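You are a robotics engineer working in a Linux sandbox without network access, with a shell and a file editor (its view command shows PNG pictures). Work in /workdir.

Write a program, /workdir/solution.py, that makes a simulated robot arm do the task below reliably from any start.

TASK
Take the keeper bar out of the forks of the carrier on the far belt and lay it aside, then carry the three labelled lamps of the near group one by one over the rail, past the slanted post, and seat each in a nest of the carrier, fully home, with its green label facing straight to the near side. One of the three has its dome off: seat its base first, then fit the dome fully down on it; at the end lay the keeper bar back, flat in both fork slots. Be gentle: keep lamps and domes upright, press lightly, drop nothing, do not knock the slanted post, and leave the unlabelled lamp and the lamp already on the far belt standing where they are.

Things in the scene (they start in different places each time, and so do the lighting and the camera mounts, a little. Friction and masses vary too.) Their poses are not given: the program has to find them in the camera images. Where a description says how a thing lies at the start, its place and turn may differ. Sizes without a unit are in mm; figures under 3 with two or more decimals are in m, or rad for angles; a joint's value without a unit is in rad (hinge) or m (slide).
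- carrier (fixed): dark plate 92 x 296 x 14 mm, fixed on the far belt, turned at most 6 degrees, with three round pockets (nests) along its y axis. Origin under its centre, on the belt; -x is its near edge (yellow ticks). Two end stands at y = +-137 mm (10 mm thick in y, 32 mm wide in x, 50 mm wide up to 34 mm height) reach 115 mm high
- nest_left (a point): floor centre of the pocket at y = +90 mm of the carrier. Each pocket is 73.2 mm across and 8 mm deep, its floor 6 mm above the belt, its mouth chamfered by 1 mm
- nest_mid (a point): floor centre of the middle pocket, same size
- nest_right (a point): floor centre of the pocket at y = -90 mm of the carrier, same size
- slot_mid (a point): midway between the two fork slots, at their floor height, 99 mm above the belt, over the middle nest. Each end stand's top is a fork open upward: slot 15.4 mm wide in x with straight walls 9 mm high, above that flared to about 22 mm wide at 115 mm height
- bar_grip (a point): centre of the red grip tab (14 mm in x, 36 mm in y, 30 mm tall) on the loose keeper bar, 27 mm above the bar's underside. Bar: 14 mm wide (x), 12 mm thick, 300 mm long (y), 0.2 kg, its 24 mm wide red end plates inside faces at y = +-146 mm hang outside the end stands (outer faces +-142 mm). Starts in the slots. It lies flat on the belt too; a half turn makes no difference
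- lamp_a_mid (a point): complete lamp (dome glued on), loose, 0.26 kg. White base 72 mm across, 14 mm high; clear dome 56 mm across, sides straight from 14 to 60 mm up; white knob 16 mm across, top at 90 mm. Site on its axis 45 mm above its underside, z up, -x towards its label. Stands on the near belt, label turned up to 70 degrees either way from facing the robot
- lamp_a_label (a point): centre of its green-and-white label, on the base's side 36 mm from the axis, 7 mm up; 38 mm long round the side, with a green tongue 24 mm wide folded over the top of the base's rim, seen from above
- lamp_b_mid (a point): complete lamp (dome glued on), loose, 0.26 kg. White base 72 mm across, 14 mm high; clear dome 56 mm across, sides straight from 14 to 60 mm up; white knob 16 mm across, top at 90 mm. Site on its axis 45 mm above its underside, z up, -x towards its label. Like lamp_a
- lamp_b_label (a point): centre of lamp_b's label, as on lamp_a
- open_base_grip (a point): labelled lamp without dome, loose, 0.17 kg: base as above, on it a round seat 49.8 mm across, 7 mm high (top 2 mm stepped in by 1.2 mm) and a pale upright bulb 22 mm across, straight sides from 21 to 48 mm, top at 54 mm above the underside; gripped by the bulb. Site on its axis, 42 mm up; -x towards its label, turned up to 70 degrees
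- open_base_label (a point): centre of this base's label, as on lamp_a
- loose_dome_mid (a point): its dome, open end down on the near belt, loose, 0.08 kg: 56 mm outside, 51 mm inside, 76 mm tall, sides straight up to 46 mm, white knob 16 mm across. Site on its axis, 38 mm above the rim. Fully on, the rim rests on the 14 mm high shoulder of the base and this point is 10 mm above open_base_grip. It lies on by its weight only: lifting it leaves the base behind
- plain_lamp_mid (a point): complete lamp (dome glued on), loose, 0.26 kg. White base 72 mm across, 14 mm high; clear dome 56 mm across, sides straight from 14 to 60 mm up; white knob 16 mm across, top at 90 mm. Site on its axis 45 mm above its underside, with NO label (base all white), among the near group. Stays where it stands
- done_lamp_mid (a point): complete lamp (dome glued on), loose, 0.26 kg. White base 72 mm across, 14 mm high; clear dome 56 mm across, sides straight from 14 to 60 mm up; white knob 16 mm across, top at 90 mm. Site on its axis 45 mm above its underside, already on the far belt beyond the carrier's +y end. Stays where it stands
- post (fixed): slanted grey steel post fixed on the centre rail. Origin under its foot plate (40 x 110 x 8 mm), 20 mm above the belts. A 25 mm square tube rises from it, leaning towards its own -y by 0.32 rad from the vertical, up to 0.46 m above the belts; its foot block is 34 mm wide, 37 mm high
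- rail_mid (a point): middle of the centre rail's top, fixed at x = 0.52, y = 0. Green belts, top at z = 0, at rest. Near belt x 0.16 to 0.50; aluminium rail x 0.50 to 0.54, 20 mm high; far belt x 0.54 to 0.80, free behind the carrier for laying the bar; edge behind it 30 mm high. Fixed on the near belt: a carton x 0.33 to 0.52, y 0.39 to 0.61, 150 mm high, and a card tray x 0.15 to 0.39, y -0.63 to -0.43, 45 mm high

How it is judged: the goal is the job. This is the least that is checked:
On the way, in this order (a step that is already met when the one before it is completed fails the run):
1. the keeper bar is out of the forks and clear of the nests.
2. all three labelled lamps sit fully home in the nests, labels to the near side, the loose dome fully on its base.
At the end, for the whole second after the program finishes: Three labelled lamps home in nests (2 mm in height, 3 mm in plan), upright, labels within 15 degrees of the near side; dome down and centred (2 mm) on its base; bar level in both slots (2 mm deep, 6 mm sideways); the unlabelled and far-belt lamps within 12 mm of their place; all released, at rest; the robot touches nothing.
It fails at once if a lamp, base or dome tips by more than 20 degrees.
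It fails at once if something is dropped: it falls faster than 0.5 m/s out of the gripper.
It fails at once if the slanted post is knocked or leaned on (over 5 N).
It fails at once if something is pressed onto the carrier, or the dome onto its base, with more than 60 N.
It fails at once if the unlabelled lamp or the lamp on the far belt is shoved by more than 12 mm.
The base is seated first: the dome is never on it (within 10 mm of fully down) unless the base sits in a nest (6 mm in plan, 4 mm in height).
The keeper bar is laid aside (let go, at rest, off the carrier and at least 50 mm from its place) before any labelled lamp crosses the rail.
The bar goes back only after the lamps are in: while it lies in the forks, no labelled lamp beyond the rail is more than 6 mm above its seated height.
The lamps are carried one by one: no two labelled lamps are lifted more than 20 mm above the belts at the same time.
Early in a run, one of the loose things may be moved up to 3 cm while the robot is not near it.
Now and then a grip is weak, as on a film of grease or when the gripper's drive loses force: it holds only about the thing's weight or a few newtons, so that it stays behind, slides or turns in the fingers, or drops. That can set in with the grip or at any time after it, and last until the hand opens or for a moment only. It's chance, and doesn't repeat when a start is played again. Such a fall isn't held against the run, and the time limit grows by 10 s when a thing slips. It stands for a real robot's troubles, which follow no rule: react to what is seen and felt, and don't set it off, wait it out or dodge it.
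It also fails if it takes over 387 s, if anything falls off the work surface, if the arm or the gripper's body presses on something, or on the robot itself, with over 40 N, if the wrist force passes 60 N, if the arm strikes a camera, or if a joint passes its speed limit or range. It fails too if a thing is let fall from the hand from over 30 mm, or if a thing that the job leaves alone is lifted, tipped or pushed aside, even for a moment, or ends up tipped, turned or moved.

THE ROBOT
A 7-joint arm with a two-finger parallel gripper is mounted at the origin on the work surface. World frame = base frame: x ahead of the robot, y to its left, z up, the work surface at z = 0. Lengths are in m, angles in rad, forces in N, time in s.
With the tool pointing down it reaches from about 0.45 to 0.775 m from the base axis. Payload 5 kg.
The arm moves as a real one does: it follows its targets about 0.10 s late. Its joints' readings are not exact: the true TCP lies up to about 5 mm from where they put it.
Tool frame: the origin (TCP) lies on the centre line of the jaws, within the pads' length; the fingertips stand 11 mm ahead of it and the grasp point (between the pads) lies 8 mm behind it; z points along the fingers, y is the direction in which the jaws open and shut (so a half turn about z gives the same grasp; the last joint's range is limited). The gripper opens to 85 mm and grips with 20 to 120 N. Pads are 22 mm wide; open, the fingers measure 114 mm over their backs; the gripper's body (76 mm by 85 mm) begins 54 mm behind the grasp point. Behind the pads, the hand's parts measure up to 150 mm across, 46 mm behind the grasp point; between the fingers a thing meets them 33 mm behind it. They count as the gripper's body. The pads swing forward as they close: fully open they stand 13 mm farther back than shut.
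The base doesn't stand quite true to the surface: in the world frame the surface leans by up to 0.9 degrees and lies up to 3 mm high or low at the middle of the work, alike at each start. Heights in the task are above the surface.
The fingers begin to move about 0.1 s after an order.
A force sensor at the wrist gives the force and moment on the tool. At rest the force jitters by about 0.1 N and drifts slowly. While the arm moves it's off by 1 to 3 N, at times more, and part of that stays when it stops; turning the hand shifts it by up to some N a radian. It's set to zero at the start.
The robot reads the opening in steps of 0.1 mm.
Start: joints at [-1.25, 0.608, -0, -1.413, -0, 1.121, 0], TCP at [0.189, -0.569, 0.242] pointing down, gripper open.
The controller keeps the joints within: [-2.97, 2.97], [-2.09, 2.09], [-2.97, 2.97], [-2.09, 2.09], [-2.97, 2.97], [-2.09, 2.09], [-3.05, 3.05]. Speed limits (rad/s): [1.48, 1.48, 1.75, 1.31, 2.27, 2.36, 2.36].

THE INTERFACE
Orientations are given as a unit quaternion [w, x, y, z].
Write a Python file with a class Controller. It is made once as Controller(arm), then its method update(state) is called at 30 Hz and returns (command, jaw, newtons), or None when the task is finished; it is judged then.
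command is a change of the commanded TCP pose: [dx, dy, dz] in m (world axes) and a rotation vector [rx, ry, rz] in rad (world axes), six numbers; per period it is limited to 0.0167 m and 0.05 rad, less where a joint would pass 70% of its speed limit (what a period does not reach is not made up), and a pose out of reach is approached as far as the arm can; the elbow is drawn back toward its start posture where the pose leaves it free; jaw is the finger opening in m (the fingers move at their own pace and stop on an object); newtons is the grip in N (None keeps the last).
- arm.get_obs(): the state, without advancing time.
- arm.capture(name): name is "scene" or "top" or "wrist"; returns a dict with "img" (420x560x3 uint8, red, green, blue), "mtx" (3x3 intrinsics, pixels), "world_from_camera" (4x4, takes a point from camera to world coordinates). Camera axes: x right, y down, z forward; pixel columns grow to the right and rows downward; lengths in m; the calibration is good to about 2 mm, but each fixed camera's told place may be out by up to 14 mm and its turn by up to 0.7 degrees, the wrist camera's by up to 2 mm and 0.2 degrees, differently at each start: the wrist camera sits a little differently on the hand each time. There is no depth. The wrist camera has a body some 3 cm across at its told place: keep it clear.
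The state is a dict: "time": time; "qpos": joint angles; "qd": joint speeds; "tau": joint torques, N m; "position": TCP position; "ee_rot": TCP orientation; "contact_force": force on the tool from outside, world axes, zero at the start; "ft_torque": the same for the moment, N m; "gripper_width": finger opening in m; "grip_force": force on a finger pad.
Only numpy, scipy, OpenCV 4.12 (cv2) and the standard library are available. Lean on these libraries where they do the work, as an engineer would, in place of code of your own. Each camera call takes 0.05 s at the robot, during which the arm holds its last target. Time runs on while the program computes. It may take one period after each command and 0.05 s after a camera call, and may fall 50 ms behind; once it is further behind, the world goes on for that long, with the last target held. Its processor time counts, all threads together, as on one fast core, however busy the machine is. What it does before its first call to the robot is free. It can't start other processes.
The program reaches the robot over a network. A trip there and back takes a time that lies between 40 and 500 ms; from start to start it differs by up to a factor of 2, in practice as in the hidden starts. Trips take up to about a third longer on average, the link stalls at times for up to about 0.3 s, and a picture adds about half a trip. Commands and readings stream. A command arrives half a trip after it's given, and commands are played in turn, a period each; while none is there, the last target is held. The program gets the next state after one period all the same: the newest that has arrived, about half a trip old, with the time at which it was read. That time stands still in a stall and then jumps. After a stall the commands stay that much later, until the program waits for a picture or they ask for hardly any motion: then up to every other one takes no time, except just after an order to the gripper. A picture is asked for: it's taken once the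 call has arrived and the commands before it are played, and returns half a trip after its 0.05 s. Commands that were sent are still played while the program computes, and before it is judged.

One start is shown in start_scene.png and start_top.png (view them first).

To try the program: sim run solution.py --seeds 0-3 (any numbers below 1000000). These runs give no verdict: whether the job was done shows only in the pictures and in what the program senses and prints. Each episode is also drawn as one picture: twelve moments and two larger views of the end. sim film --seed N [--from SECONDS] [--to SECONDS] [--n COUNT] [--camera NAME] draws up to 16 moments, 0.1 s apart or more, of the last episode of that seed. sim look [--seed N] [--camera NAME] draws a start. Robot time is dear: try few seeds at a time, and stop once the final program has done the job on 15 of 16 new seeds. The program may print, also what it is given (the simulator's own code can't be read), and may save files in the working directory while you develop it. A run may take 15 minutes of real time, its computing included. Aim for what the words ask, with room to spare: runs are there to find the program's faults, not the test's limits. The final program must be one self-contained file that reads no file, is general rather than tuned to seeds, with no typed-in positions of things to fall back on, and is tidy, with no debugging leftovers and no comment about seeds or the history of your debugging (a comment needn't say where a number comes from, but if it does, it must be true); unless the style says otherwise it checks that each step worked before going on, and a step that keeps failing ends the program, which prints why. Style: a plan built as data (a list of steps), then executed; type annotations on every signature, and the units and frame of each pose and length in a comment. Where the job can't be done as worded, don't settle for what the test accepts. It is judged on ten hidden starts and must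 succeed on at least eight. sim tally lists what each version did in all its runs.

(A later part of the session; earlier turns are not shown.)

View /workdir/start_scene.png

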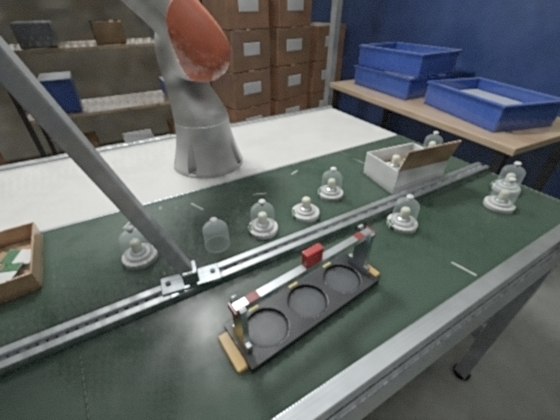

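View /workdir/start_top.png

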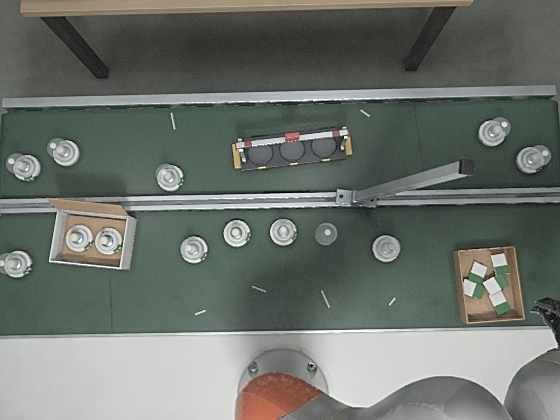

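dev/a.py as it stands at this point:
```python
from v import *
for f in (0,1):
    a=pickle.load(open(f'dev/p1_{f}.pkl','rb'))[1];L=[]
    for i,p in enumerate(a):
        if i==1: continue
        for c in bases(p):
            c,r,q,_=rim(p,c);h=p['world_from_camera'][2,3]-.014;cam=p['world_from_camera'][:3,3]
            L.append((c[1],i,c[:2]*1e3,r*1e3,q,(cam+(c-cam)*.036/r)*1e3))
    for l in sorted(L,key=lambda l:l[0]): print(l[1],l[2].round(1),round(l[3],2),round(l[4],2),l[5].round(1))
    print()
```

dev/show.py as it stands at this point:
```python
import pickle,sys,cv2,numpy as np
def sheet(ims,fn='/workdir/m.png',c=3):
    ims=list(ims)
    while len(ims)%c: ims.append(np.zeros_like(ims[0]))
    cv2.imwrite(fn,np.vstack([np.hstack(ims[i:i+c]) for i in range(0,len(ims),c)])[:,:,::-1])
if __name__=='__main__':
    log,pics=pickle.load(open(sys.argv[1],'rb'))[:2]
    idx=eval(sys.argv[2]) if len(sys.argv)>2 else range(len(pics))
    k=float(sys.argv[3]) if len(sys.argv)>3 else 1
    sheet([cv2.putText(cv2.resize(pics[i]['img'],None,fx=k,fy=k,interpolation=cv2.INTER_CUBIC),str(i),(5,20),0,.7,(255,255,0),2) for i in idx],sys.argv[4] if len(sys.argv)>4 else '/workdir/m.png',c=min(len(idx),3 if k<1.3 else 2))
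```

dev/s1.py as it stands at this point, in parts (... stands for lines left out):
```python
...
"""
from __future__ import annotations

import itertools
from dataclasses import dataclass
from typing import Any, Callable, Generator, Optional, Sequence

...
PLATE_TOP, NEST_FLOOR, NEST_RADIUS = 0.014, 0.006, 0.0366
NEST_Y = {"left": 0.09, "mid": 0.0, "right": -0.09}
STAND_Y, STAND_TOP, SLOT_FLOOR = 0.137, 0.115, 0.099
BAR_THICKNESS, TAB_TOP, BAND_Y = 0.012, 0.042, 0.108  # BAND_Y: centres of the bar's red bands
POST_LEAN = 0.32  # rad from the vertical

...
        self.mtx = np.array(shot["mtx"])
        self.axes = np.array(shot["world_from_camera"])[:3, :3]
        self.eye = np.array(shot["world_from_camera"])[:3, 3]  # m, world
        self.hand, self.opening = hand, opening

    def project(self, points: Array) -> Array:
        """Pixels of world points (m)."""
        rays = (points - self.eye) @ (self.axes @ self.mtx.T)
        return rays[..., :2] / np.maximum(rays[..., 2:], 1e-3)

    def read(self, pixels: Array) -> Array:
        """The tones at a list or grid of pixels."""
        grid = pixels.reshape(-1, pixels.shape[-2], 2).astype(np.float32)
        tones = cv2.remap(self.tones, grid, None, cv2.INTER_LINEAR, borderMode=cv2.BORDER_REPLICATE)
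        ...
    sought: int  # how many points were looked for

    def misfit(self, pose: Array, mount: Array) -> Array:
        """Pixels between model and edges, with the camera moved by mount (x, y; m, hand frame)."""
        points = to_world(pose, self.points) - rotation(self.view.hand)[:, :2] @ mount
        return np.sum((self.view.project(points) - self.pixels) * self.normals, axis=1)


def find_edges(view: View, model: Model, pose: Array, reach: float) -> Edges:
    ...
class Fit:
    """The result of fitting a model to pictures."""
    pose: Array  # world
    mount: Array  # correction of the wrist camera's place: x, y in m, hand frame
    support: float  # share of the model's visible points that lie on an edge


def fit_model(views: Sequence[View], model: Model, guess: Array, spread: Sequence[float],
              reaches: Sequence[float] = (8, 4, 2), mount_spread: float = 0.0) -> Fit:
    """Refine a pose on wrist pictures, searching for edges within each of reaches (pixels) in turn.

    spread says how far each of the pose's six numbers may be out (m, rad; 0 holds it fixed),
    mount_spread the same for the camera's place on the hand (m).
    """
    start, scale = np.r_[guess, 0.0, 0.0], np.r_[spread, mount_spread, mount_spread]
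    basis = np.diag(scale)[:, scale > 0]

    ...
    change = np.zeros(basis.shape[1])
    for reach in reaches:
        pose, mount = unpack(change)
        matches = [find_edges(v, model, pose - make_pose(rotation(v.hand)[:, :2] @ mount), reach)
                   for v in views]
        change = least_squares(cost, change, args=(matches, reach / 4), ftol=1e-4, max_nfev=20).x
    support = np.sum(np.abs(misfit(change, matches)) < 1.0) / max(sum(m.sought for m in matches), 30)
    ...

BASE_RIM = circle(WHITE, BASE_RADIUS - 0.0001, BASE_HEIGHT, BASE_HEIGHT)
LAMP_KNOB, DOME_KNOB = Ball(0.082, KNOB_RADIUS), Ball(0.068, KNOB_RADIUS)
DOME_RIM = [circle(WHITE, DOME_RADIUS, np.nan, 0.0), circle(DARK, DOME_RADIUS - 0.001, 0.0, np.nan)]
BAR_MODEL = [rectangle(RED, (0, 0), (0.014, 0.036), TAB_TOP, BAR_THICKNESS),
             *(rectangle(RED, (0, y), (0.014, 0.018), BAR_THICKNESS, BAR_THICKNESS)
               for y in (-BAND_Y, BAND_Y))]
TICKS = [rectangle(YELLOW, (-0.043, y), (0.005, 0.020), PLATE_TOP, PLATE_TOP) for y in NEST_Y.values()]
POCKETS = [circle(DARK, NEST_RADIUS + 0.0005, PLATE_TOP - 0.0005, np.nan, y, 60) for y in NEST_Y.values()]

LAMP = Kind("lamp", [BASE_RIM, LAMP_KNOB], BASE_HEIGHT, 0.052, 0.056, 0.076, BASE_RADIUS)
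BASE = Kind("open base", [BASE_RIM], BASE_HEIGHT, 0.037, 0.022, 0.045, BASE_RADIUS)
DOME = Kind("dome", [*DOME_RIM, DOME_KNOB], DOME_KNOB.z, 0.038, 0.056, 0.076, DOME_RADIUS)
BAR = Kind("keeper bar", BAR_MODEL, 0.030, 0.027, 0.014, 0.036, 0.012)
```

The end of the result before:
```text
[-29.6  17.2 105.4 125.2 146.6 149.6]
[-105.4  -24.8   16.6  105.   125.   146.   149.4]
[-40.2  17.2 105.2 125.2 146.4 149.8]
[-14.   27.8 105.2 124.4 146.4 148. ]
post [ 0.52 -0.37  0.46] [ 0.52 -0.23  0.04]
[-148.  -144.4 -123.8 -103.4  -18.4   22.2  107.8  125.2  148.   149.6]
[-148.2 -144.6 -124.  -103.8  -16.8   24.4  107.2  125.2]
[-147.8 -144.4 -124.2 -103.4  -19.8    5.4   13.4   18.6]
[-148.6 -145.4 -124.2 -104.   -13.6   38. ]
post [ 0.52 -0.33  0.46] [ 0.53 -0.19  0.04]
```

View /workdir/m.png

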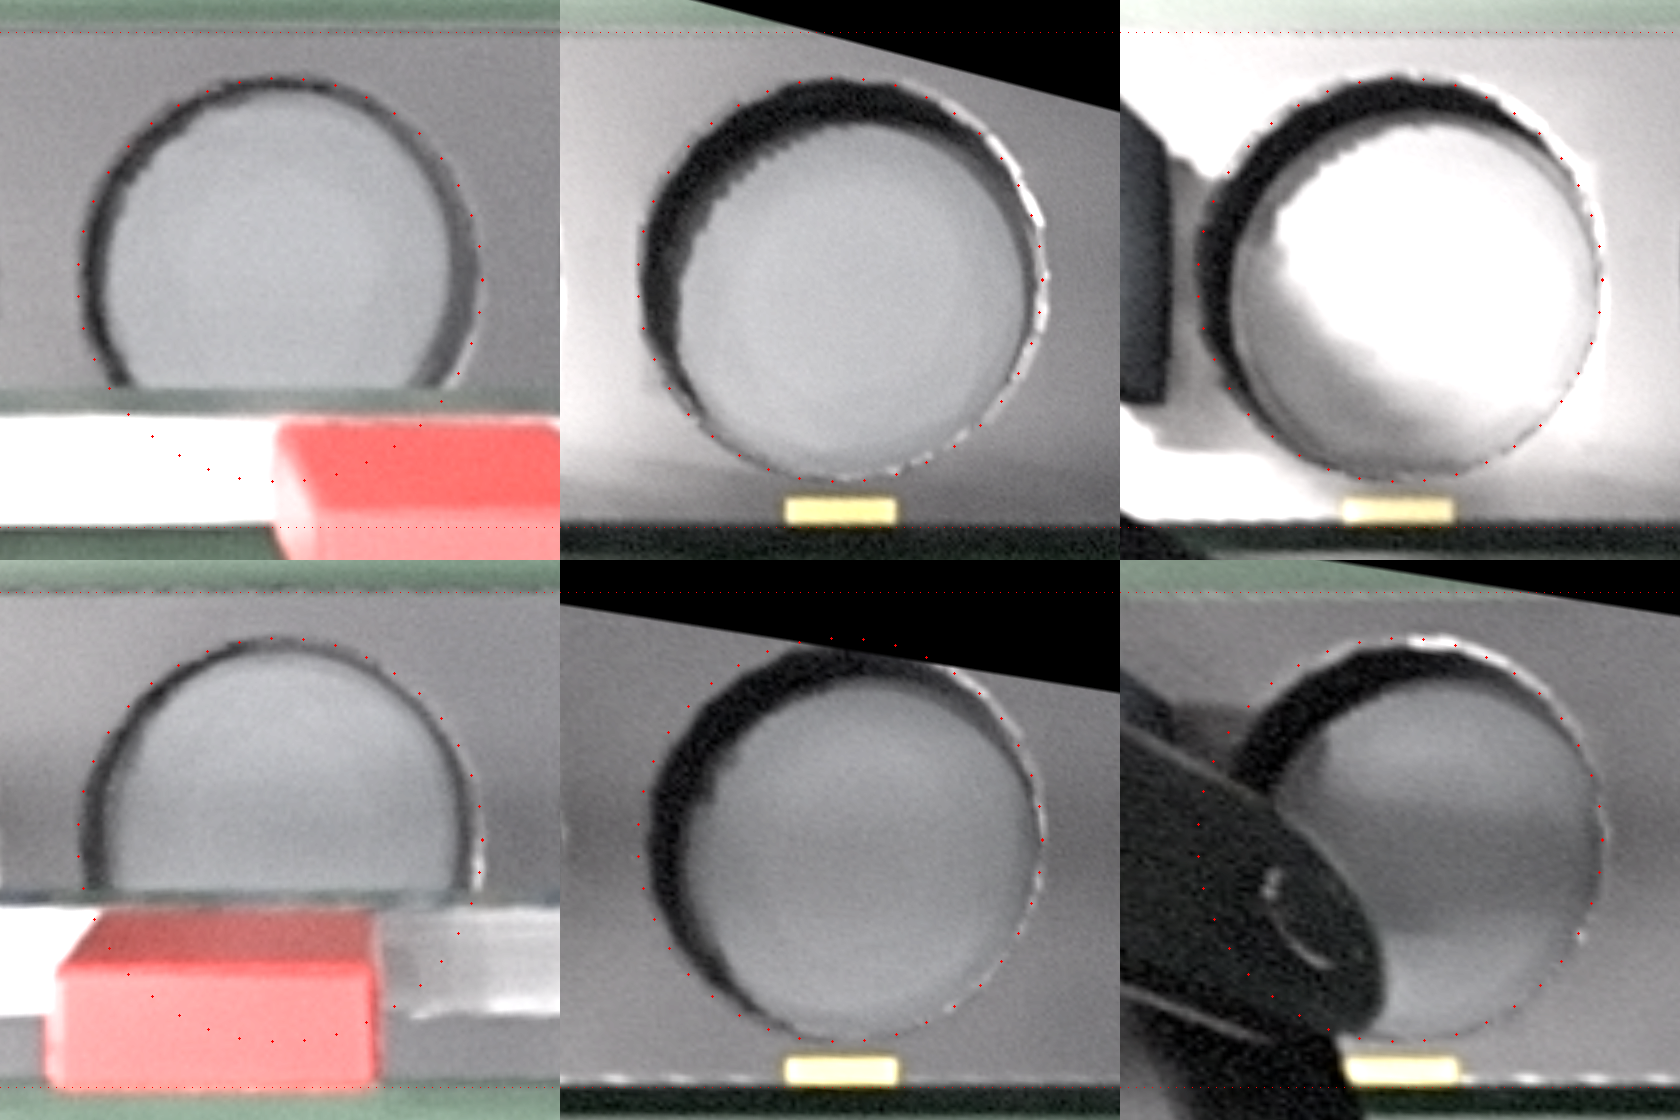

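```bash
cd /workdir; python3 - <<'E'
s=open('dev/s1.py').read()
def rep(a,b):
    global s
    assert s.count(a)==1,a
    s=s.replace(a,b)
rep("import itertools\n","import copy\nimport itertools\n")
rep("0.042, 0.108","0.042, 0.115")
rep('''        self.hand, self.opening = hand, opening
''','''        self.hand, self.opening = hand, opening

    def remounted(self, mount: Array) -> View:
        """This wrist view with the camera moved by mount: x, y (m), rotation vector; hand frame."""
        view, hand_axes = copy.copy(self), rotation(self.hand)
        view.eye = self.eye + hand_axes[:, :2] @ mount[:2]
        view.axes = cv2.Rodrigues(hand_axes @ mount[2:])[0] @ self.axes
        return view
''')
rep('''        """Pixels between model and edges, with the camera moved by mount (x, y; m, hand frame)."""
        points = to_world(pose, self.points) - rotation(self.view.hand)[:, :2] @ mount
        return np.sum((self.view.project(points) - self.pixels) * self.normals, axis=1)
''','''        """Pixels between the edges and the model at a pose, for a mount as in View.remounted."""
        pixels = self.view.remounted(mount).project(to_world(pose, self.points))
        return np.sum((pixels - self.pixels) * self.normals, axis=1)
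''')
rep("# correction of the wrist camera's place: x, y in m, hand frame","# correction of the wrist camera, as in View.remounted")
rep("mount_spread: float = 0.0","mount_spread: Sequence[float] = (0,) * 5")
rep("mount_spread the same for the camera's place on the hand (m).","mount_spread the same for the five numbers of the camera's mount.")
rep("np.r_[guess, 0.0, 0.0], np.r_[spread, mount_spread, mount_spread]","np.r_[guess, np.zeros(5)], np.r_[spread, mount_spread]")
rep('''[find_edges(v, model, pose - make_pose(rotation(v.hand)[:, :2] @ mount), reach)
                   for v in views]''','''[find_edges(view.remounted(mount), model, pose, reach) for view in views]''')
rep("DOME_RADIUS, np.nan, 0.0)","DOME_RADIUS + 0.0006, np.nan, 0.001)")
rep("DOME_RADIUS - 0.001, 0.0, np.nan","DOME_RADIUS - 0.0008, 0.001, np.nan")
rep("(0.014, 0.018)","(0.015, 0.020)")
s=s.replace([l for l in s.split('\n') if l.startswith('POCKETS')][0]+'\n','')
rep("[BASE_RIM, LAMP_KNOB]","[BASE_RIM]")
s+='''@dataclass(eq=False)
class Thing:
    """A loose thing and what is known of it."""
    kind: Kind
    pose: Array  # world; where it was last seen or let go


def peaks_of(score: Array, least: float, apart: int) -> list[tuple[int, int]]:
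    """Cells of the local maxima above least, at least apart cells from each other, best first."""
    cells = np.argwhere((score > least) & (score == ndimage.maximum_filter(score, 2 * apart + 1)))
    return sorted(map(tuple, cells), key=lambda cell: -score[cell])


def spot_discs(view: View, area: Array, z: float, radius: float, least: float) -> list[Array]:
    """Centres of pale discs of a radius at height z in an area (all m, world), likeliest first."""
    cells, rim = 12, 4  # the template's radius and its dark border, in cells
    border = np.array([[-1], [1]]) * radius * (cells + rim) / cells
    grid, tones = view.plan_view(area + border, z, radius / cells)
    half = cells + rim
    template = np.hypot(*np.mgrid[-half:half + 1, -half:half + 1]) < cells
    white = np.ascontiguousarray(tones[..., WHITE])
    likeness = cv2.matchTemplate(white, template.astype(np.float32), cv2.TM_CCOEFF_NORMED)
    contrast = cv2.matchTemplate(white, template.astype(np.float32), cv2.TM_CCOEFF)
    likeness[contrast < 20 * template.size * template.var()] = 0
    centres = [grid[i + half, j + half] for i, j in peaks_of(likeness, least, cells)]
    return [centre for centre in centres if view.sees(centre)]


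def spot_round(view: View, kind: Kind, area: Array, z: float, least: float = 0.6) -> list[Fit]:
    """Bases or domes standing in an area (corners in plan) at about height z; m, world."""
    radius = KNOB_RADIUS if kind is DOME else BASE_RADIUS
    fits = [fit_model([view], kind.model, make_pose([x, y, z]), [0.01, 0.01, 0.005, 0, 0, 0])
            for x, y, _ in spot_discs(view, area, z + kind.mark_z, radius, least)[:8]]
    return [fit for fit in fits if fit.support > 0.5]


def spot_tab(view: View, area: Array, z: float) -> Array:
    """Centre of the largest red patch in an area (corners in plan) at height z; m, world."""
    grid, tones = view.plan_view(area, z, 0.002)
    redness = ndimage.gaussian_filter(np.clip(tones[..., RED], 0, 40) * view.sees(grid), 5)
    if redness.max() < 5:
        raise StepFailed("the bar's red tab is not in sight")
    return grid[np.unravel_index(redness.argmax(), redness.shape)]


def spot_bar(view: View, area: Array, z: float) -> Array:
    """Rough pose of the bar lying in an area (corners in plan) at height z; m, world."""
    tab = spot_tab(view, area, z + BAR.mark_z)
    yaws = np.linspace(-np.pi / 2, np.pi / 2, 181)
    bands = np.array([-1, 1])[:, None, None] * BAND_Y * heading(yaws + np.pi / 2)
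    bands += [tab[0], tab[1], z + BAR_THICKNESS]
    redness = np.sum(np.clip(view.sample(bands)[..., RED], 0, 40) * view.sees(bands), axis=0)
    return make_pose([tab[0], tab[1], z], yaws[ndimage.gaussian_filter1d(redness, 3).argmax()])


def spot_carrier(view: View, near: Array) -> Array:
    """Rough pose of the carrier, from its three yellow ticks, close to a world point (m)."""
    shifts = np.arange(-0.05, 0.05, 0.002)
    centres = np.array([[near[0] + dx, near[1] + dy, 0.0] for dx in shifts for dy in shifts])
    ticks = np.array([tick.points.mean(axis=0) + [0, 0, PLATE_TOP] for tick in TICKS])
    on = np.concatenate([ticks + [0, y, 0] for y in (-0.008, 0, 0.008)])
    off = np.concatenate([ticks + [x, y, 0] for x, y in ((0.007, 0), (0, 0.015), (0, -0.015))])
    best = []
    for yaw in np.linspace(-0.14, 0.14, 15):
        inside, outside = (view.sample(centres[:, None] + to_world(make_pose([0, 0, 0], yaw), points))
                           [..., YELLOW].mean(axis=1) for points in (on, off))
        best.append((np.max(inside - outside), make_pose(centres[np.argmax(inside - outside)], yaw)))
    return max(best, key=lambda entry: entry[0])[1]


def spot_post(view: View) -> Array:
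    """The two ends of the post's axis (m, world): a grey streak over the green belts."""
    feet = np.array([[RAIL_X + dx, y, RAIL_TOP] for dx in np.arange(-0.03, 0.031, 0.005)
                     for y in np.arange(-0.4, 0.4, 0.005)])
    best = []
    for yaw in np.linspace(-0.3, 0.3, 7):
        rise = (POST_TOP - RAIL_TOP) * (np.tan(POST_LEAN) * heading(yaw - np.pi / 2) + [0, 0, 1])
        on = np.linspace(0.45, 0.99, 28)[:, None] * rise
        beyond = np.linspace(1.03, 1.12, 8)[:, None] * rise
        off = np.concatenate([on[::2] + [0.024, 0, 0], on[14::2] - [0.024, 0, 0], beyond])
        inside, outside = (np.clip(view.sample(feet[:, None] + points)[..., RED], -12, 0).mean(axis=1)
                           for points in (on, off))
        foot = np.array([RAIL_X, feet[np.argmax(inside - outside), 1], RAIL_TOP])
        best.append((np.max(inside - outside), np.array([foot, foot + rise])))
    contrast, ends = max(best, key=lambda entry: entry[0])
    if contrast < 3:
        raise StepFailed("the slanted post is not in sight")
    return ends


def read_label(views: Sequence[View], pose: Array) -> tuple[float, float]:
    """The yaw (rad) that the green tongue gives a base at a pose, and how strongly green it is."""
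    angles = np.radians(np.arange(0, 360, 2))
    rings = np.array([0.0315, 0.033, 0.0345])[:, None, None] * heading(angles) + [0, 0, BASE_HEIGHT]
    points = to_world(pose, rings)
    seen = np.array([view.sees(points) for view in views])
    green = np.array([-view.sample(points)[..., RED] for view in views])
    green = np.clip(green - np.median(green[seen]), -5, 20)
    profile = np.sum(green * seen, axis=(0, 1)) / np.maximum(seen.sum(axis=(0, 1)), 1)
    profile = ndimage.uniform_filter1d(profile, 21, mode="wrap")  # the tongue spans 42 degrees
    return wrap(angles[profile.argmax()] - np.pi), float(profile.max())


def knob_contrast(views: Sequence[View], pose: Array) -> float:
    """How much paler than its surround a lamp's knob looks, in views that show it off the base."""
    knob, contrasts = to_world(pose, [0, 0, LAMP_KNOB.z]), []
    for view in views:
        away = knob - view.eye
        parallax = np.hypot(*away[:2]) / -away[2] * (LAMP_KNOB.z - BASE_HEIGHT)
        fan = heading(np.arctan2(away[1], away[0]) + np.linspace(-1.2, 1.2, 9))
        points = knob + np.array([0.5, 1.6])[:, None, None] * KNOB_RADIUS * fan
        if parallax > BASE_RADIUS and view.sees(points).all():
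            inside, outside = np.median(view.sample(points)[..., WHITE], axis=1)
            contrasts.append(inside - outside)
    return float(np.median(contrasts)) if contrasts else np.nan


def around(point: Array, half: float) -> Array:
    """Corners in plan of the square reaching half (m) from a world point."""
    return point[:2] + np.array([[-half], [half]])


'''
open('dev/s1.py','w').write(s)
E
cat dev/base.py > dev/p2.py; cat >> dev/p2.py <<'E'
class Controller(Base):
    NAME='p2'
    def run(s):
        yield from s.snap('top',0)
        pol=lambda r,a,z:[r*np.cos(a),r*np.sin(a),z]
        yield from s.move(pol(.43,-.9,.22),1.0,v=.12,w=.8)
        for a in (-.6,-.3,0,.3,.6):
            yield from s.move(pol(.43,a,.2),a+2.7)
            yield from s.snap(n=8)
        # contact and in-hand trial, places measured from the earlier pictures of this start
        for (x,y,z,w,o) in ((.433,.1372,.052,.056,.076),(.4524,.012,.037,.022,.045),(.4168,-.0945,.038,.056,.076)):
            s.jaw=o
            yield from s.move([x,y,.135],np.pi/2,v=.12)
            yield from s.snap(n=8)
            yield from s.move([x,y,z],v=.08)
            s.jaw=w-.008;s.N=25
            yield from s.hold(25)
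            yield from s.move([x,y,z+.045],v=.06)
            yield from s.snap(n=8)
            yield from s.move([x,y,z+.002],v=.06)
            yield from s.hold(12)
            f0=s.st['contact_force'][2]
            while s.st['contact_force'][2]-f0<12 and s.p[2]>z-.003: yield s.to(s.p-[0,0,.00005],s.yaw)
            yield from s.hold(15)
            yield from s.move([x,y,z])
            s.jaw=o
            yield from s.hold(20)
            yield from s.move([x,y,.135],v=.08)
E
sim run dev/p2.py --seeds 3; python3 dev/show.py dev/p2_0.pkl "range(12)"
python3 - <<'E'
import pickle,numpy as np
np.set_printoptions(precision=2,suppress=True,linewidth=170)
L=pickle.load(open('/workdir/dev/p2_0.pkl','rb'))[0]
for l in L[::4]:
    if l['cmd'][2]<.056: print(f"{l['time']:.2f} z{l['cmd'][2]*1e3:.2f}",(l['position']*1e3),l['contact_force'],l['ft_torque']*1e3,l['jaw'],round(l['gripper_width']*1e3,1),round(l['grip_force'],1))
E
```

View /workdir/m.png

```text
seed 3: ran (46.65 s)
  peaks (forces smoothed over 0.04 s; joint_speed as a share of its limit): {'wrist_N': 38.1, 'joint_speed': 0.43}
  printed:
    0 top 0.36 [ 0.1892 -0.5694  0.2423] [ 0.  0. -0.] [-1.25    0.6078  0.     -1.4132 -0.      1.1206  0.    ] [-0.0117 -0.1352 -0.054 ]
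    1 wrist 5.51 [ 0.3549 -0.2428  0.2   ] [-0.0001 -0.     -0.    ] [-0.9788  0.355   0.4489 -1.9844 -0.203   0.8453 -2.5188] [-1.8172 -2.5053 -0.3736]
    2 wrist 6.83 [ 0.4108 -0.1271  0.2   ] [ 0. -0.  0.] [-0.711   0.3607  0.4882 -1.9843 -0.2225  0.848  -2.5014] [-1.6176 -2.4843  0.15  ]
    3 wrist 8.32 [0.43 0.   0.2 ] [-0. -0.  0.] [-0.4502  0.3686  0.5361 -1.9843 -0.247   0.852  -2.4796] [-1.1594 -2.7741 -0.3791]
    4 wrist 9.68 [0.4108 0.1271 0.2   ] [-0. -0. -0.] [-0.1878  0.3771  0.5826 -1.9844 -0.2715  0.8563 -2.4578] [-0.6384 -2.6565 -0.3252]
    5 wrist 11.08 [0.3549 0.2428 0.2   ] [-0. -0. -0.] [ 0.085   0.384   0.6165 -1.9844 -0.2899  0.8599 -2.4415] [-0.0427 -2.3618 -0.198 ]
    6 wrist 14.4 [0.433  0.1372 0.135 ] [-0.  0.  0.] [ 0.2919  0.4906  0.0184 -1.9555 -0.0135  0.6956 -1.2524] [-2.4469 -1.8343 -0.2768]
    7 wrist 17.76 [0.433  0.1372 0.097 ] [-0.0001 -0.     -0.0001] [ 0.2973  0.5685  0.0117 -1.9664 -0.0111  0.6069 -1.2545] [-2.2641 -1.7451 -2.9   ]
    8 wrist 24.92 [0.4524 0.012  0.135 ] [-0.  0.  0.] [ 0.037   0.4878 -0.0128 -1.9603  0.0094  0.6934 -1.5524] [-2.3322 -1.8069 -0.1726]
    9 wrist 28.49 [0.4524 0.012  0.082 ] [-0.0001 -0.     -0.    ] [ 0.0331  0.5983 -0.0082 -1.973   0.0086  0.5705 -1.5516] [-2.3926 -1.9134 -2.2779]
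    10 wrist 35.88 [ 0.4168 -0.0945  0.135 ] [-0.  0.  0.] [-0.2036  0.4466 -0.0231 -2.0327  0.0163  0.6624 -1.8082] [-2.1905 -1.9579 -0.1403]
    11 wrist 39.48 [ 0.4168 -0.0945  0.083 ] [-0.  0. -0.] [-0.211   0.5613 -0.0144 -2.0457  0.0151  0.5347 -1.807 ] [-2.3514 -1.8517 -0.9783]
seed 3 drawn, picture: /workdir/pics/film_4_3.png
1 run
15.26 z53.90 [432.83 137.17 108.4 ] [-2.56 -1.9  -0.7 ] [-26.26  23.49  17.01] 0.076 76.0 0.0
15.39 z52.00 [433.15 137.22 105.45] [-1.82 -1.44  1.78] [-25.11  21.44  -1.32] 0.048 76.0 0.0
15.56 z52.00 [433.06 137.24  86.92] [-2.07 -2.11 -0.32] [-21.64  31.67  21.05] 0.048 76.0 0.0
15.70 z52.00 [432.98 137.2   70.63] [-1.43 -2.2  -0.8 ] [-22.08  38.31  19.45] 0.048 76.0 0.0
15.79 z52.00 [432.94 137.19  62.13] [-1.91 -1.86 -0.87] [-21.84  28.84   3.95] 0.048 76.0 0.0
15.92 z52.00 [432.89 137.19  54.57] [-2.5  -2.03 -1.19] [-19.48  33.19  22.45] 0.048 76.0 0.0
16.05 z52.00 [432.91 137.18  52.14] [-2.31 -2.04 -0.7 ] [-25.57  27.99  10.84] 0.048 74.6 0.0
16.22 z52.00 [433.06 137.23  52.16] [-5.06 -2.7  15.96] [-170.14  507.29   11.84] 0.048 55.1 23.1
16.34 z55.57 [433.07 137.22  52.2 ] [-4.66 -2.71 12.8 ] [-195.19  513.82   26.52] 0.048 55.0 23.8
18.44 z54.00 [433.02 137.19  82.83] [-2.57 -1.42 -2.21] [-26.81  51.78  15.92] 0.048 54.9 27.1
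18.56 z54.00 [432.96 137.18  72.04] [-2.01 -1.63 -3.02] [-13.13  45.83   6.33] 0.048 54.9 27.1
18.71 z54.00 [432.89 137.17  59.91] [-2.53 -1.58 -3.87] [-11.51  37.3   15.71] 0.048 54.9 27.1
18.87 z53.95 [432.83 137.15  54.34] [-2.43 -1.81 -3.1 ] [-13.54  42.52   8.81] 0.048 54.9 27.1
18.98 z53.75 [432.89 137.17  53.96] [-2.33 -1.77 -2.58] [-13.85  36.34  15.32] 0.048 54.9 27.1
19.12 z53.55 [432.93 137.17  53.96] [-2.35 -1.77 -2.79] [-13.88  36.13  13.27] 0.048 54.9 27.1
19.24 z53.35 [432.93 137.18  53.93] [-2.3  -1.84 -2.62] [-2.16 33.09 19.08] 0.048 54.9 27.1
19.39 z53.15 [432.89 137.18  53.8 ] [-2.26 -1.95 -2.76] [-17.47  31.54   7.91] 0.048 54.9 27.1
19.52 z52.95 [432.94 137.17  53.6 ] [-2.19 -1.96 -2.85] [-34.2   40.46  17.6 ] 0.048 54.9 27.1
19.66 z52.75 [432.92 137.17  53.43] [-2.39 -1.92 -2.57] [-11.32  35.38   8.38] 0.048 54.9 27.1
19.79 z52.55 [432.91 137.19  53.17] [-2.2  -2.05 -2.54] [-19.36  32.62  16.63] 0.048 54.9 27.1
19.90 z52.35 [432.92 137.18  52.98] [-2.4  -1.81 -2.58] [-19.85  38.58  16.32] 0.048 54.9 27.1
20.02 z52.15 [432.93 137.17  52.8 ] [-2.23 -1.71 -2.54] [-19.77  34.85   7.41] 0.048 54.9 27.1
20.18 z51.95 [432.92 137.19  52.6 ] [-2.34 -1.81 -2.71] [-13.3   20.45  20.86] 0.048 54.9 27.1
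20.32 z51.75 [432.9  137.17  52.35] [-2.85 -1.87 -0.49] [-40.76  68.7   10.06] 0.048 54.9 27.3
20.45 z51.55 [432.97 137.17  52.3 ] [-4.06 -2.62  6.66] [-164.93  325.6    22.21] 0.048 54.9 27.9
20.52 z51.50 [433.01 137.17  52.29] [-4.59 -2.61 10.28] [-197.14  467.48    8.65] 0.048 54.9 28.2
20.72 z51.50 [433.08 137.21  52.18] [-6.74 -3.19 22.36] [-345.03  931.84    8.81] 0.048 54.9 29.2
20.85 z51.50 [433.13 137.23  52.07] [-8.59 -3.74 34.34] [-465.49 1396.08   12.22] 0.048 54.9 30.3
20.98 z51.50 [433.16 137.24  52.05] [-9.01 -3.56 36.86] [-478.51 1518.05   12.01] 0.048 54.9 30.6
21.13 z51.62 [433.15 137.25  52.04] [-8.96 -3.79 36.95] [-494.28 1524.99    5.57] 0.048 54.9 30.6
21.26 z51.87 [433.15 137.22  52.02] [-9.   -3.9  36.89] [-531.27 1498.88   17.73] 0.048 54.9 30.6
21.40 z52.00 [433.17 137.25  52.07] [-8.96 -4.13 36.74] [-523.09 1491.98   28.26] 0.048 54.9 30.6
21.52 z52.00 [433.14 137.21  52.09] [-8.21 -3.76 31.34] [-462.35 1348.7    15.93] 0.076 54.9 30.2
21.66 z52.00 [433.11 137.25  52.19] [-6.23 -2.99 20.56] [-280.88  863.07    3.22] 0.076 54.9 29.2
21.79 z52.00 [433.07 137.22  52.21] [-4.83 -2.53 15.13] [-210.89  585.95   14.88] 0.076 54.9 28.7
21.93 z52.00 [433.   137.2   52.04] [-2.53 -1.84 -0.16] [-29.75  35.58  17.58] 0.076 64.2 0.0
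22.06 z52.00 [433.02 137.19  52.01] [-2.47 -1.89 -0.27] [-31.74  41.58  20.95] 0.076 75.9 0.0
22.20 z55.36 [433.   137.22  52.02] [-2.48 -1.74 -0.17] [-22.84  34.32  13.27] 0.076 76.0 0.0
25.75 z54.50 [452.5   12.01 109.06] [-2.4  -1.32  0.23] [-17.8   34.75  13.32] 0.045 45.0 0.0
25.88 z43.56 [452.47  11.98  93.05] [-2.51 -2.    0.55] [-11.02  37.9    4.06] 0.045 45.0 0.0
26.00 z37.74 [452.46  12.    78.27] [-2.48 -1.58 -0.87] [-25.58  32.78  11.57] 0.045 45.0 0.0
26.11 z37.00 [452.39  11.99  65.14] [-2.62 -1.   -0.55] [-10.78  38.98  12.3 ] 0.013999999999999999 45.0 0.0
26.22 z37.00 [452.37  12.01  53.7 ] [-1.96 -1.55 -1.07] [-18.78  31.06  18.82] 0.013999999999999999 45.0 0.0
26.42 z37.00 [452.31  11.99  39.9 ] [-1.8  -1.87 -1.25] [-19.31  43.92   6.48] 0.013999999999999999 45.0 0.0
26.56 z37.00 [452.33  12.    37.17] [-2.36 -1.76 -0.5 ] [-11.47  21.43  19.92] 0.013999999999999999 44.5 0.0
26.68 z37.00 [452.38  11.98  37.02] [-2.24 -1.78 -0.37] [-24.1   26.29   8.66] 0.013999999999999999 28.0 0.0
26.82 z37.00 [452.39  12.02  37.09] [-3.28 -1.88  6.17] [-60.09 325.39  12.78] 0.013999999999999999 21.1 26.1
26.92 z37.23 [452.41  11.99  37.09] [-3.32 -2.02  6.19] [-50.7  322.69  22.3 ] 0.013999999999999999 21.1 26.1
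27.07 z42.50 [452.41  12.    37.09] [-3.36 -2.07  6.19] [-68.87 318.09  20.04] 0.013999999999999999 21.1 26.1
27.22 z53.16 [452.41  11.97  37.1 ] [-3.31 -2.12  6.2 ] [-72.2  332.55  20.05] 0.013999999999999999 21.1 26.1
28.96 z47.09 [452.34  11.96  81.35] [-2.38 -1.99 -1.75] [-24.55  46.11  30.11] 0.013999999999999999 21.1 25.3
29.13 z39.96 [452.42  12.01  74.27] [-2.52 -1.85 -1.35] [-28.54  34.96  16.07] 0.013999999999999999 21.1 25.3
29.27 z39.00 [452.41  11.98  63.29] [-2.31 -2.01 -1.31] [-18.85  32.24  21.01] 0.013999999999999999 21.1 25.3
29.33 z39.00 [452.38  12.    57.05] [-2.27 -2.58 -1.41] [-17.27  38.92  10.63] 0.013999999999999999 21.1 25.2
29.52 z39.00 [452.26  12.01  42.57] [-2.48 -1.98 -2.91] [-26.4   29.11  12.25] 0.013999999999999999 21.1 25.2
29.66 z38.90 [452.27  11.97  39.23] [-2.27 -1.81 -2.35] [-32.25  38.56  17.04] 0.013999999999999999 21.1 25.2
29.79 z38.70 [452.33  11.99  38.97] [-2.19 -1.75 -2.08] [-10.03  23.04  15.11] 0.013999999999999999 21.1 25.2
29.93 z38.50 [452.34  11.99  38.97] [-2.07 -1.73 -1.9 ] [-20.16  39.6   16.78] 0.013999999999999999 21.1 25.2
30.07 z38.30 [452.32  12.01  38.9 ] [-2.33 -1.87 -1.74] [-13.95  30.61  15.97] 0.013999999999999999 21.1 25.2
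30.20 z38.10 [452.32  11.98  38.7 ] [-2.28 -1.92 -1.93] [-20.7   36.25  11.3 ] 0.013999999999999999 21.1 25.2
30.27 z37.90 [452.33  11.97  38.6 ] [-2.22 -1.85 -1.93] [-15.87  32.41  18.5 ] 0.013999999999999999 21.1 25.2
30.46 z37.70 [452.35  12.    38.32] [-2.16 -1.98 -1.91] [-23.77  30.1   16.5 ] 0.013999999999999999 21.1 25.2
30.55 z37.50 [452.33  12.    38.18] [-2.13 -2.08 -2.08] [-13.37  44.21  16.52] 0.013999999999999999 21.1 25.2
30.73 z37.30 [452.35  11.97  37.94] [-2.27 -1.92 -1.95] [-18.44  26.98  22.19] 0.013999999999999999 21.1 25.2
30.79 z37.10 [452.34  12.    37.83] [-2.23 -1.7  -1.75] [-15.62  29.91  14.26] 0.013999999999999999 21.1 25.2
30.99 z36.90 [452.34  11.99  37.53] [-2.34 -1.8  -1.74] [-15.66  37.52  13.53] 0.013999999999999999 21.1 25.2
31.08 z36.70 [452.32  12.    37.37] [-2.19 -1.87 -1.89] [-14.92  27.25   7.48] 0.013999999999999999 21.1 25.2
31.23 z36.50 [452.33  11.99  37.16] [-2.1  -1.82 -0.33] [-29.86  41.4   22.09] 0.013999999999999999 21.1 25.4
31.38 z36.35 [452.37  12.    37.07] [-4.26 -1.82  9.77] [-43.28 505.63  14.59] 0.013999999999999999 21.1 26.3
31.48 z36.35 [452.39  12.    37.  ] [-6.14 -1.8  17.86] [-56.41 888.82   2.24] 0.013999999999999999 21.1 27.0
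31.62 z36.35 [452.4   12.    36.93] [-8.29 -1.82 28.24] [ -83.64 1358.94   11.5 ] 0.013999999999999999 21.1 28.0
31.73 z36.35 [452.43  12.    36.88] [-9.63 -1.88 35.44] [ -94.66 1701.98    5.36] 0.013999999999999999 21.1 28.7
31.92 z36.39 [452.54  12.01  36.86] [-8.86 -1.88 36.06] [ -90.45 1523.96   -5.88] 0.013999999999999999 21.1 28.8
32.02 z36.67 [452.55  12.01  36.86] [-8.95 -1.92 36.18] [ -99.44 1534.23   -2.15] 0.013999999999999999 21.1 28.8
32.15 z36.96 [452.53  11.99  36.85] [-9.15 -1.83 36.12] [ -79.74 1541.     -6.81] 0.013999999999999999 21.1 28.8
32.33 z37.00 [452.51  12.01  36.87] [-8.75 -1.91 33.53] [ -85.67 1447.18   17.1 ] 0.045 21.1 28.6
32.39 z37.00 [452.47  12.    36.89] [-8.   -2.02 28.59] [ -66.81 1280.05    3.19] 0.045 21.1 28.2
32.57 z37.00 [452.49  11.99  37.08] [-4.01 -1.92 10.04] [-37.64 429.81  15.21] 0.045 21.1 26.5
32.72 z37.00 [452.44  12.01  37.08] [-2.57 -1.93 -0.55] [-18.33  34.98  21.98] 0.045 22.5 0.0
32.83 z37.00 [452.4   12.01  37.02] [-2.36 -1.87 -0.  ] [-5.34 26.26  0.34] 0.045 39.3 0.0
32.98 z37.74 [452.36  11.97  36.99] [-2.31 -1.88 -0.09] [-11.96  32.96  14.63] 0.045 45.0 0.0
33.12 z43.56 [452.39  12.    37.01] [-2.37 -1.84 -0.05] [-24.33  31.47  13.51] 0.045 45.0 0.0
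33.23 z54.50 [452.37  12.01  36.99] [-2.29 -2.02  0.09] [-17.48  42.77  20.13] 0.045 45.0 0.0
36.71 z55.32 [416.87 -94.54 113.79] [-2.43 -1.69  0.33] [-31.59  39.79  15.65] 0.076 76.0 0.0
36.82 z44.50 [416.87 -94.55 101.62] [-2.54 -1.84  0.35] [-27.15  25.49  16.26] 0.076 76.0 0.0
36.92 z38.74 [416.87 -94.53  89.29] [-2.78 -2.17  0.07] [-19.51  37.95  19.9 ] 0.076 76.0 0.0
36.95 z38.00 [416.86 -94.52  85.12] [-1.95 -1.84 -0.18] [-18.3   27.37   8.89] 0.048 76.0 0.0
37.25 z38.00 [416.75 -94.5   51.56] [-2.   -1.57 -1.65] [-17.29   9.93  13.83] 0.048 76.0 0.0
37.32 z38.00 [416.64 -94.47  47.98] [-2.2  -1.38 -0.05] [-19.84  46.84  11.72] 0.048 76.0 0.0
37.42 z38.00 [416.79 -94.5   43.32] [-1.99 -2.28 -0.14] [-15.35  27.17   1.87] 0.048 76.0 0.0
37.58 z38.00 [416.72 -94.49  38.45] [-2.19 -1.68 -0.5 ] [-19.61  41.46  12.92] 0.048 76.0 0.0
37.73 z38.00 [416.79 -94.53  38.01] [-2.14 -1.86 -0.24] [-19.14  20.49  23.76] 0.048 60.8 0.0
37.89 z38.23 [416.83 -94.54  38.17] [-4.35 -1.39 13.19] [ 22.22 542.08 -18.59] 0.048 54.9 23.7
38.03 z43.50 [416.84 -94.53  38.16] [-4.41 -1.54 13.17] [ 33.78 542.66 -28.43] 0.048 54.9 23.7
38.18 z54.16 [416.86 -94.51  38.17] [-4.36 -1.37 13.23] [ 21.37 543.63  -7.73] 0.048 54.9 23.7
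39.89 z48.09 [416.81 -94.51  82.24] [-2.61 -1.68 -0.22] [-15.01  40.85  19.01] 0.048 54.6 26.6
40.08 z40.96 [416.81 -94.51  74.37] [-2.38 -1.85 -0.45] [-24.01  36.42  22.91] 0.048 54.6 26.6
40.21 z40.00 [416.8  -94.51  63.5 ] [-2.55 -2.02 -0.78] [-21.53  35.22  11.27] 0.048 54.6 26.6
40.32 z40.00 [416.79 -94.5   53.56] [-2.51 -1.62 -1.42] [-24.01  36.64  11.11] 0.048 54.6 26.6
40.48 z40.00 [416.68 -94.49  42.84] [-2.21 -1.77 -1.91] [-31.    39.34  16.89] 0.048 54.6 26.6
40.60 z39.90 [416.68 -94.51  40.2 ] [-2.58 -1.98 -1.34] [-19.07  39.6   26.53] 0.048 54.6 26.6
40.73 z39.70 [416.76 -94.5   39.99] [-2.36 -1.98 -0.92] [-21.18  34.78  16.15] 0.048 54.6 26.6
40.86 z39.50 [416.74 -94.52  39.98] [-2.42 -1.9  -0.84] [-23.67  42.14  12.55] 0.048 54.6 26.6
41.00 z39.30 [416.77 -94.51  39.91] [-2.32 -1.95 -0.86] [-18.23  27.87  32.48] 0.048 54.6 26.6
41.10 z39.10 [416.78 -94.52  39.81] [-2.36 -2.   -0.91] [-30.66  29.02  24.66] 0.048 54.6 26.6
41.23 z38.90 [416.76 -94.5   39.68] [-2.34 -1.9  -0.85] [-31.46  24.64   6.99] 0.048 54.6 26.6
41.38 z38.70 [416.76 -94.5   39.38] [-2.35 -1.84 -1.07] [-25.48  37.65  16.4 ] 0.048 54.6 26.6
41.53 z38.50 [416.75 -94.49  39.16] [-2.51 -1.77 -1.13] [-17.78  36.85  -1.32] 0.048 54.6 26.6
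41.68 z38.30 [416.75 -94.5   38.94] [-2.53 -1.86 -0.94] [-20.52  21.87  16.95] 0.048 54.6 26.6
41.79 z38.10 [416.75 -94.53  38.77] [-2.32 -1.92 -1.09] [-26.64  35.95  28.79] 0.048 54.6 26.6
41.93 z37.90 [416.77 -94.49  38.58] [-2.55 -1.88 -0.85] [-32.63  33.39  16.63] 0.048 54.6 26.6
42.07 z37.70 [416.76 -94.52  38.34] [-2.6  -2.08  1.71] [-11.58 111.2    9.83] 0.048 54.6 26.8
42.20 z37.55 [416.79 -94.51  38.26] [-4.34 -1.49 10.85] [ 45.07 500.5   16.31] 0.048 54.6 27.5
42.32 z37.55 [416.81 -94.5   38.17] [-5.8  -0.85 18.95] [137.51 829.18  -7.08] 0.048 54.6 28.2
42.46 z37.55 [416.81 -94.53  38.09] [-7.51 -0.7  28.42] [ 179.82 1259.98    1.58] 0.048 54.6 29.0
42.55 z37.55 [416.81 -94.51  38.02] [-8.7  -0.53 34.94] [ 221.74 1507.69  -12.38] 0.048 54.6 29.5
42.73 z37.58 [416.85 -94.51  38.01] [-9.33 -0.19 37.26] [ 254.21 1640.93   -9.57] 0.048 54.6 29.7
42.87 z37.77 [416.86 -94.52  38.01] [-9.35 -0.16 37.21] [ 257.53 1652.86  -27.18] 0.048 54.6 29.7
43.02 z37.97 [416.85 -94.54  38.01] [-9.3  -0.21 37.31] [ 248.77 1650.95  -15.67] 0.048 54.6 29.7
43.12 z38.00 [416.8  -94.49  38.01] [-9.01 -0.13 35.51] [ 251.97 1602.27  -12.16] 0.076 54.6 29.6
43.27 z38.00 [416.81 -94.5   38.13] [-7.43 -0.67 25.63] [ 186.59 1256.19   -4.38] 0.076 54.6 28.8
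43.41 z38.00 [416.77 -94.51  38.19] [-6.31 -1.1  18.52] [136.97 943.28   4.72] 0.076 54.6 28.2
43.53 z38.00 [416.79 -94.49  38.16] [-2.01 -1.88 -1.05] [-29.7   -0.51  12.99] 0.076 56.0 0.0
43.62 z38.00 [416.82 -94.49  38.03] [-2.31 -1.86 -0.01] [-6.84 28.6  20.27] 0.076 68.8 0.0
43.81 z38.74 [416.79 -94.49  38.  ] [-2.38 -1.88  0.16] [-18.84  34.19  15.78] 0.076 76.0 0.0
43.90 z44.50 [416.79 -94.51  37.99] [-2.36 -1.83 -0.01] [-19.25  36.67  10.17] 0.076 76.0 0.0
44.07 z55.32 [416.77 -94.49  38.  ] [-2.43 -1.98 -0.16] [-27.91  27.28  12.44] 0.076 76.0 0.0
```

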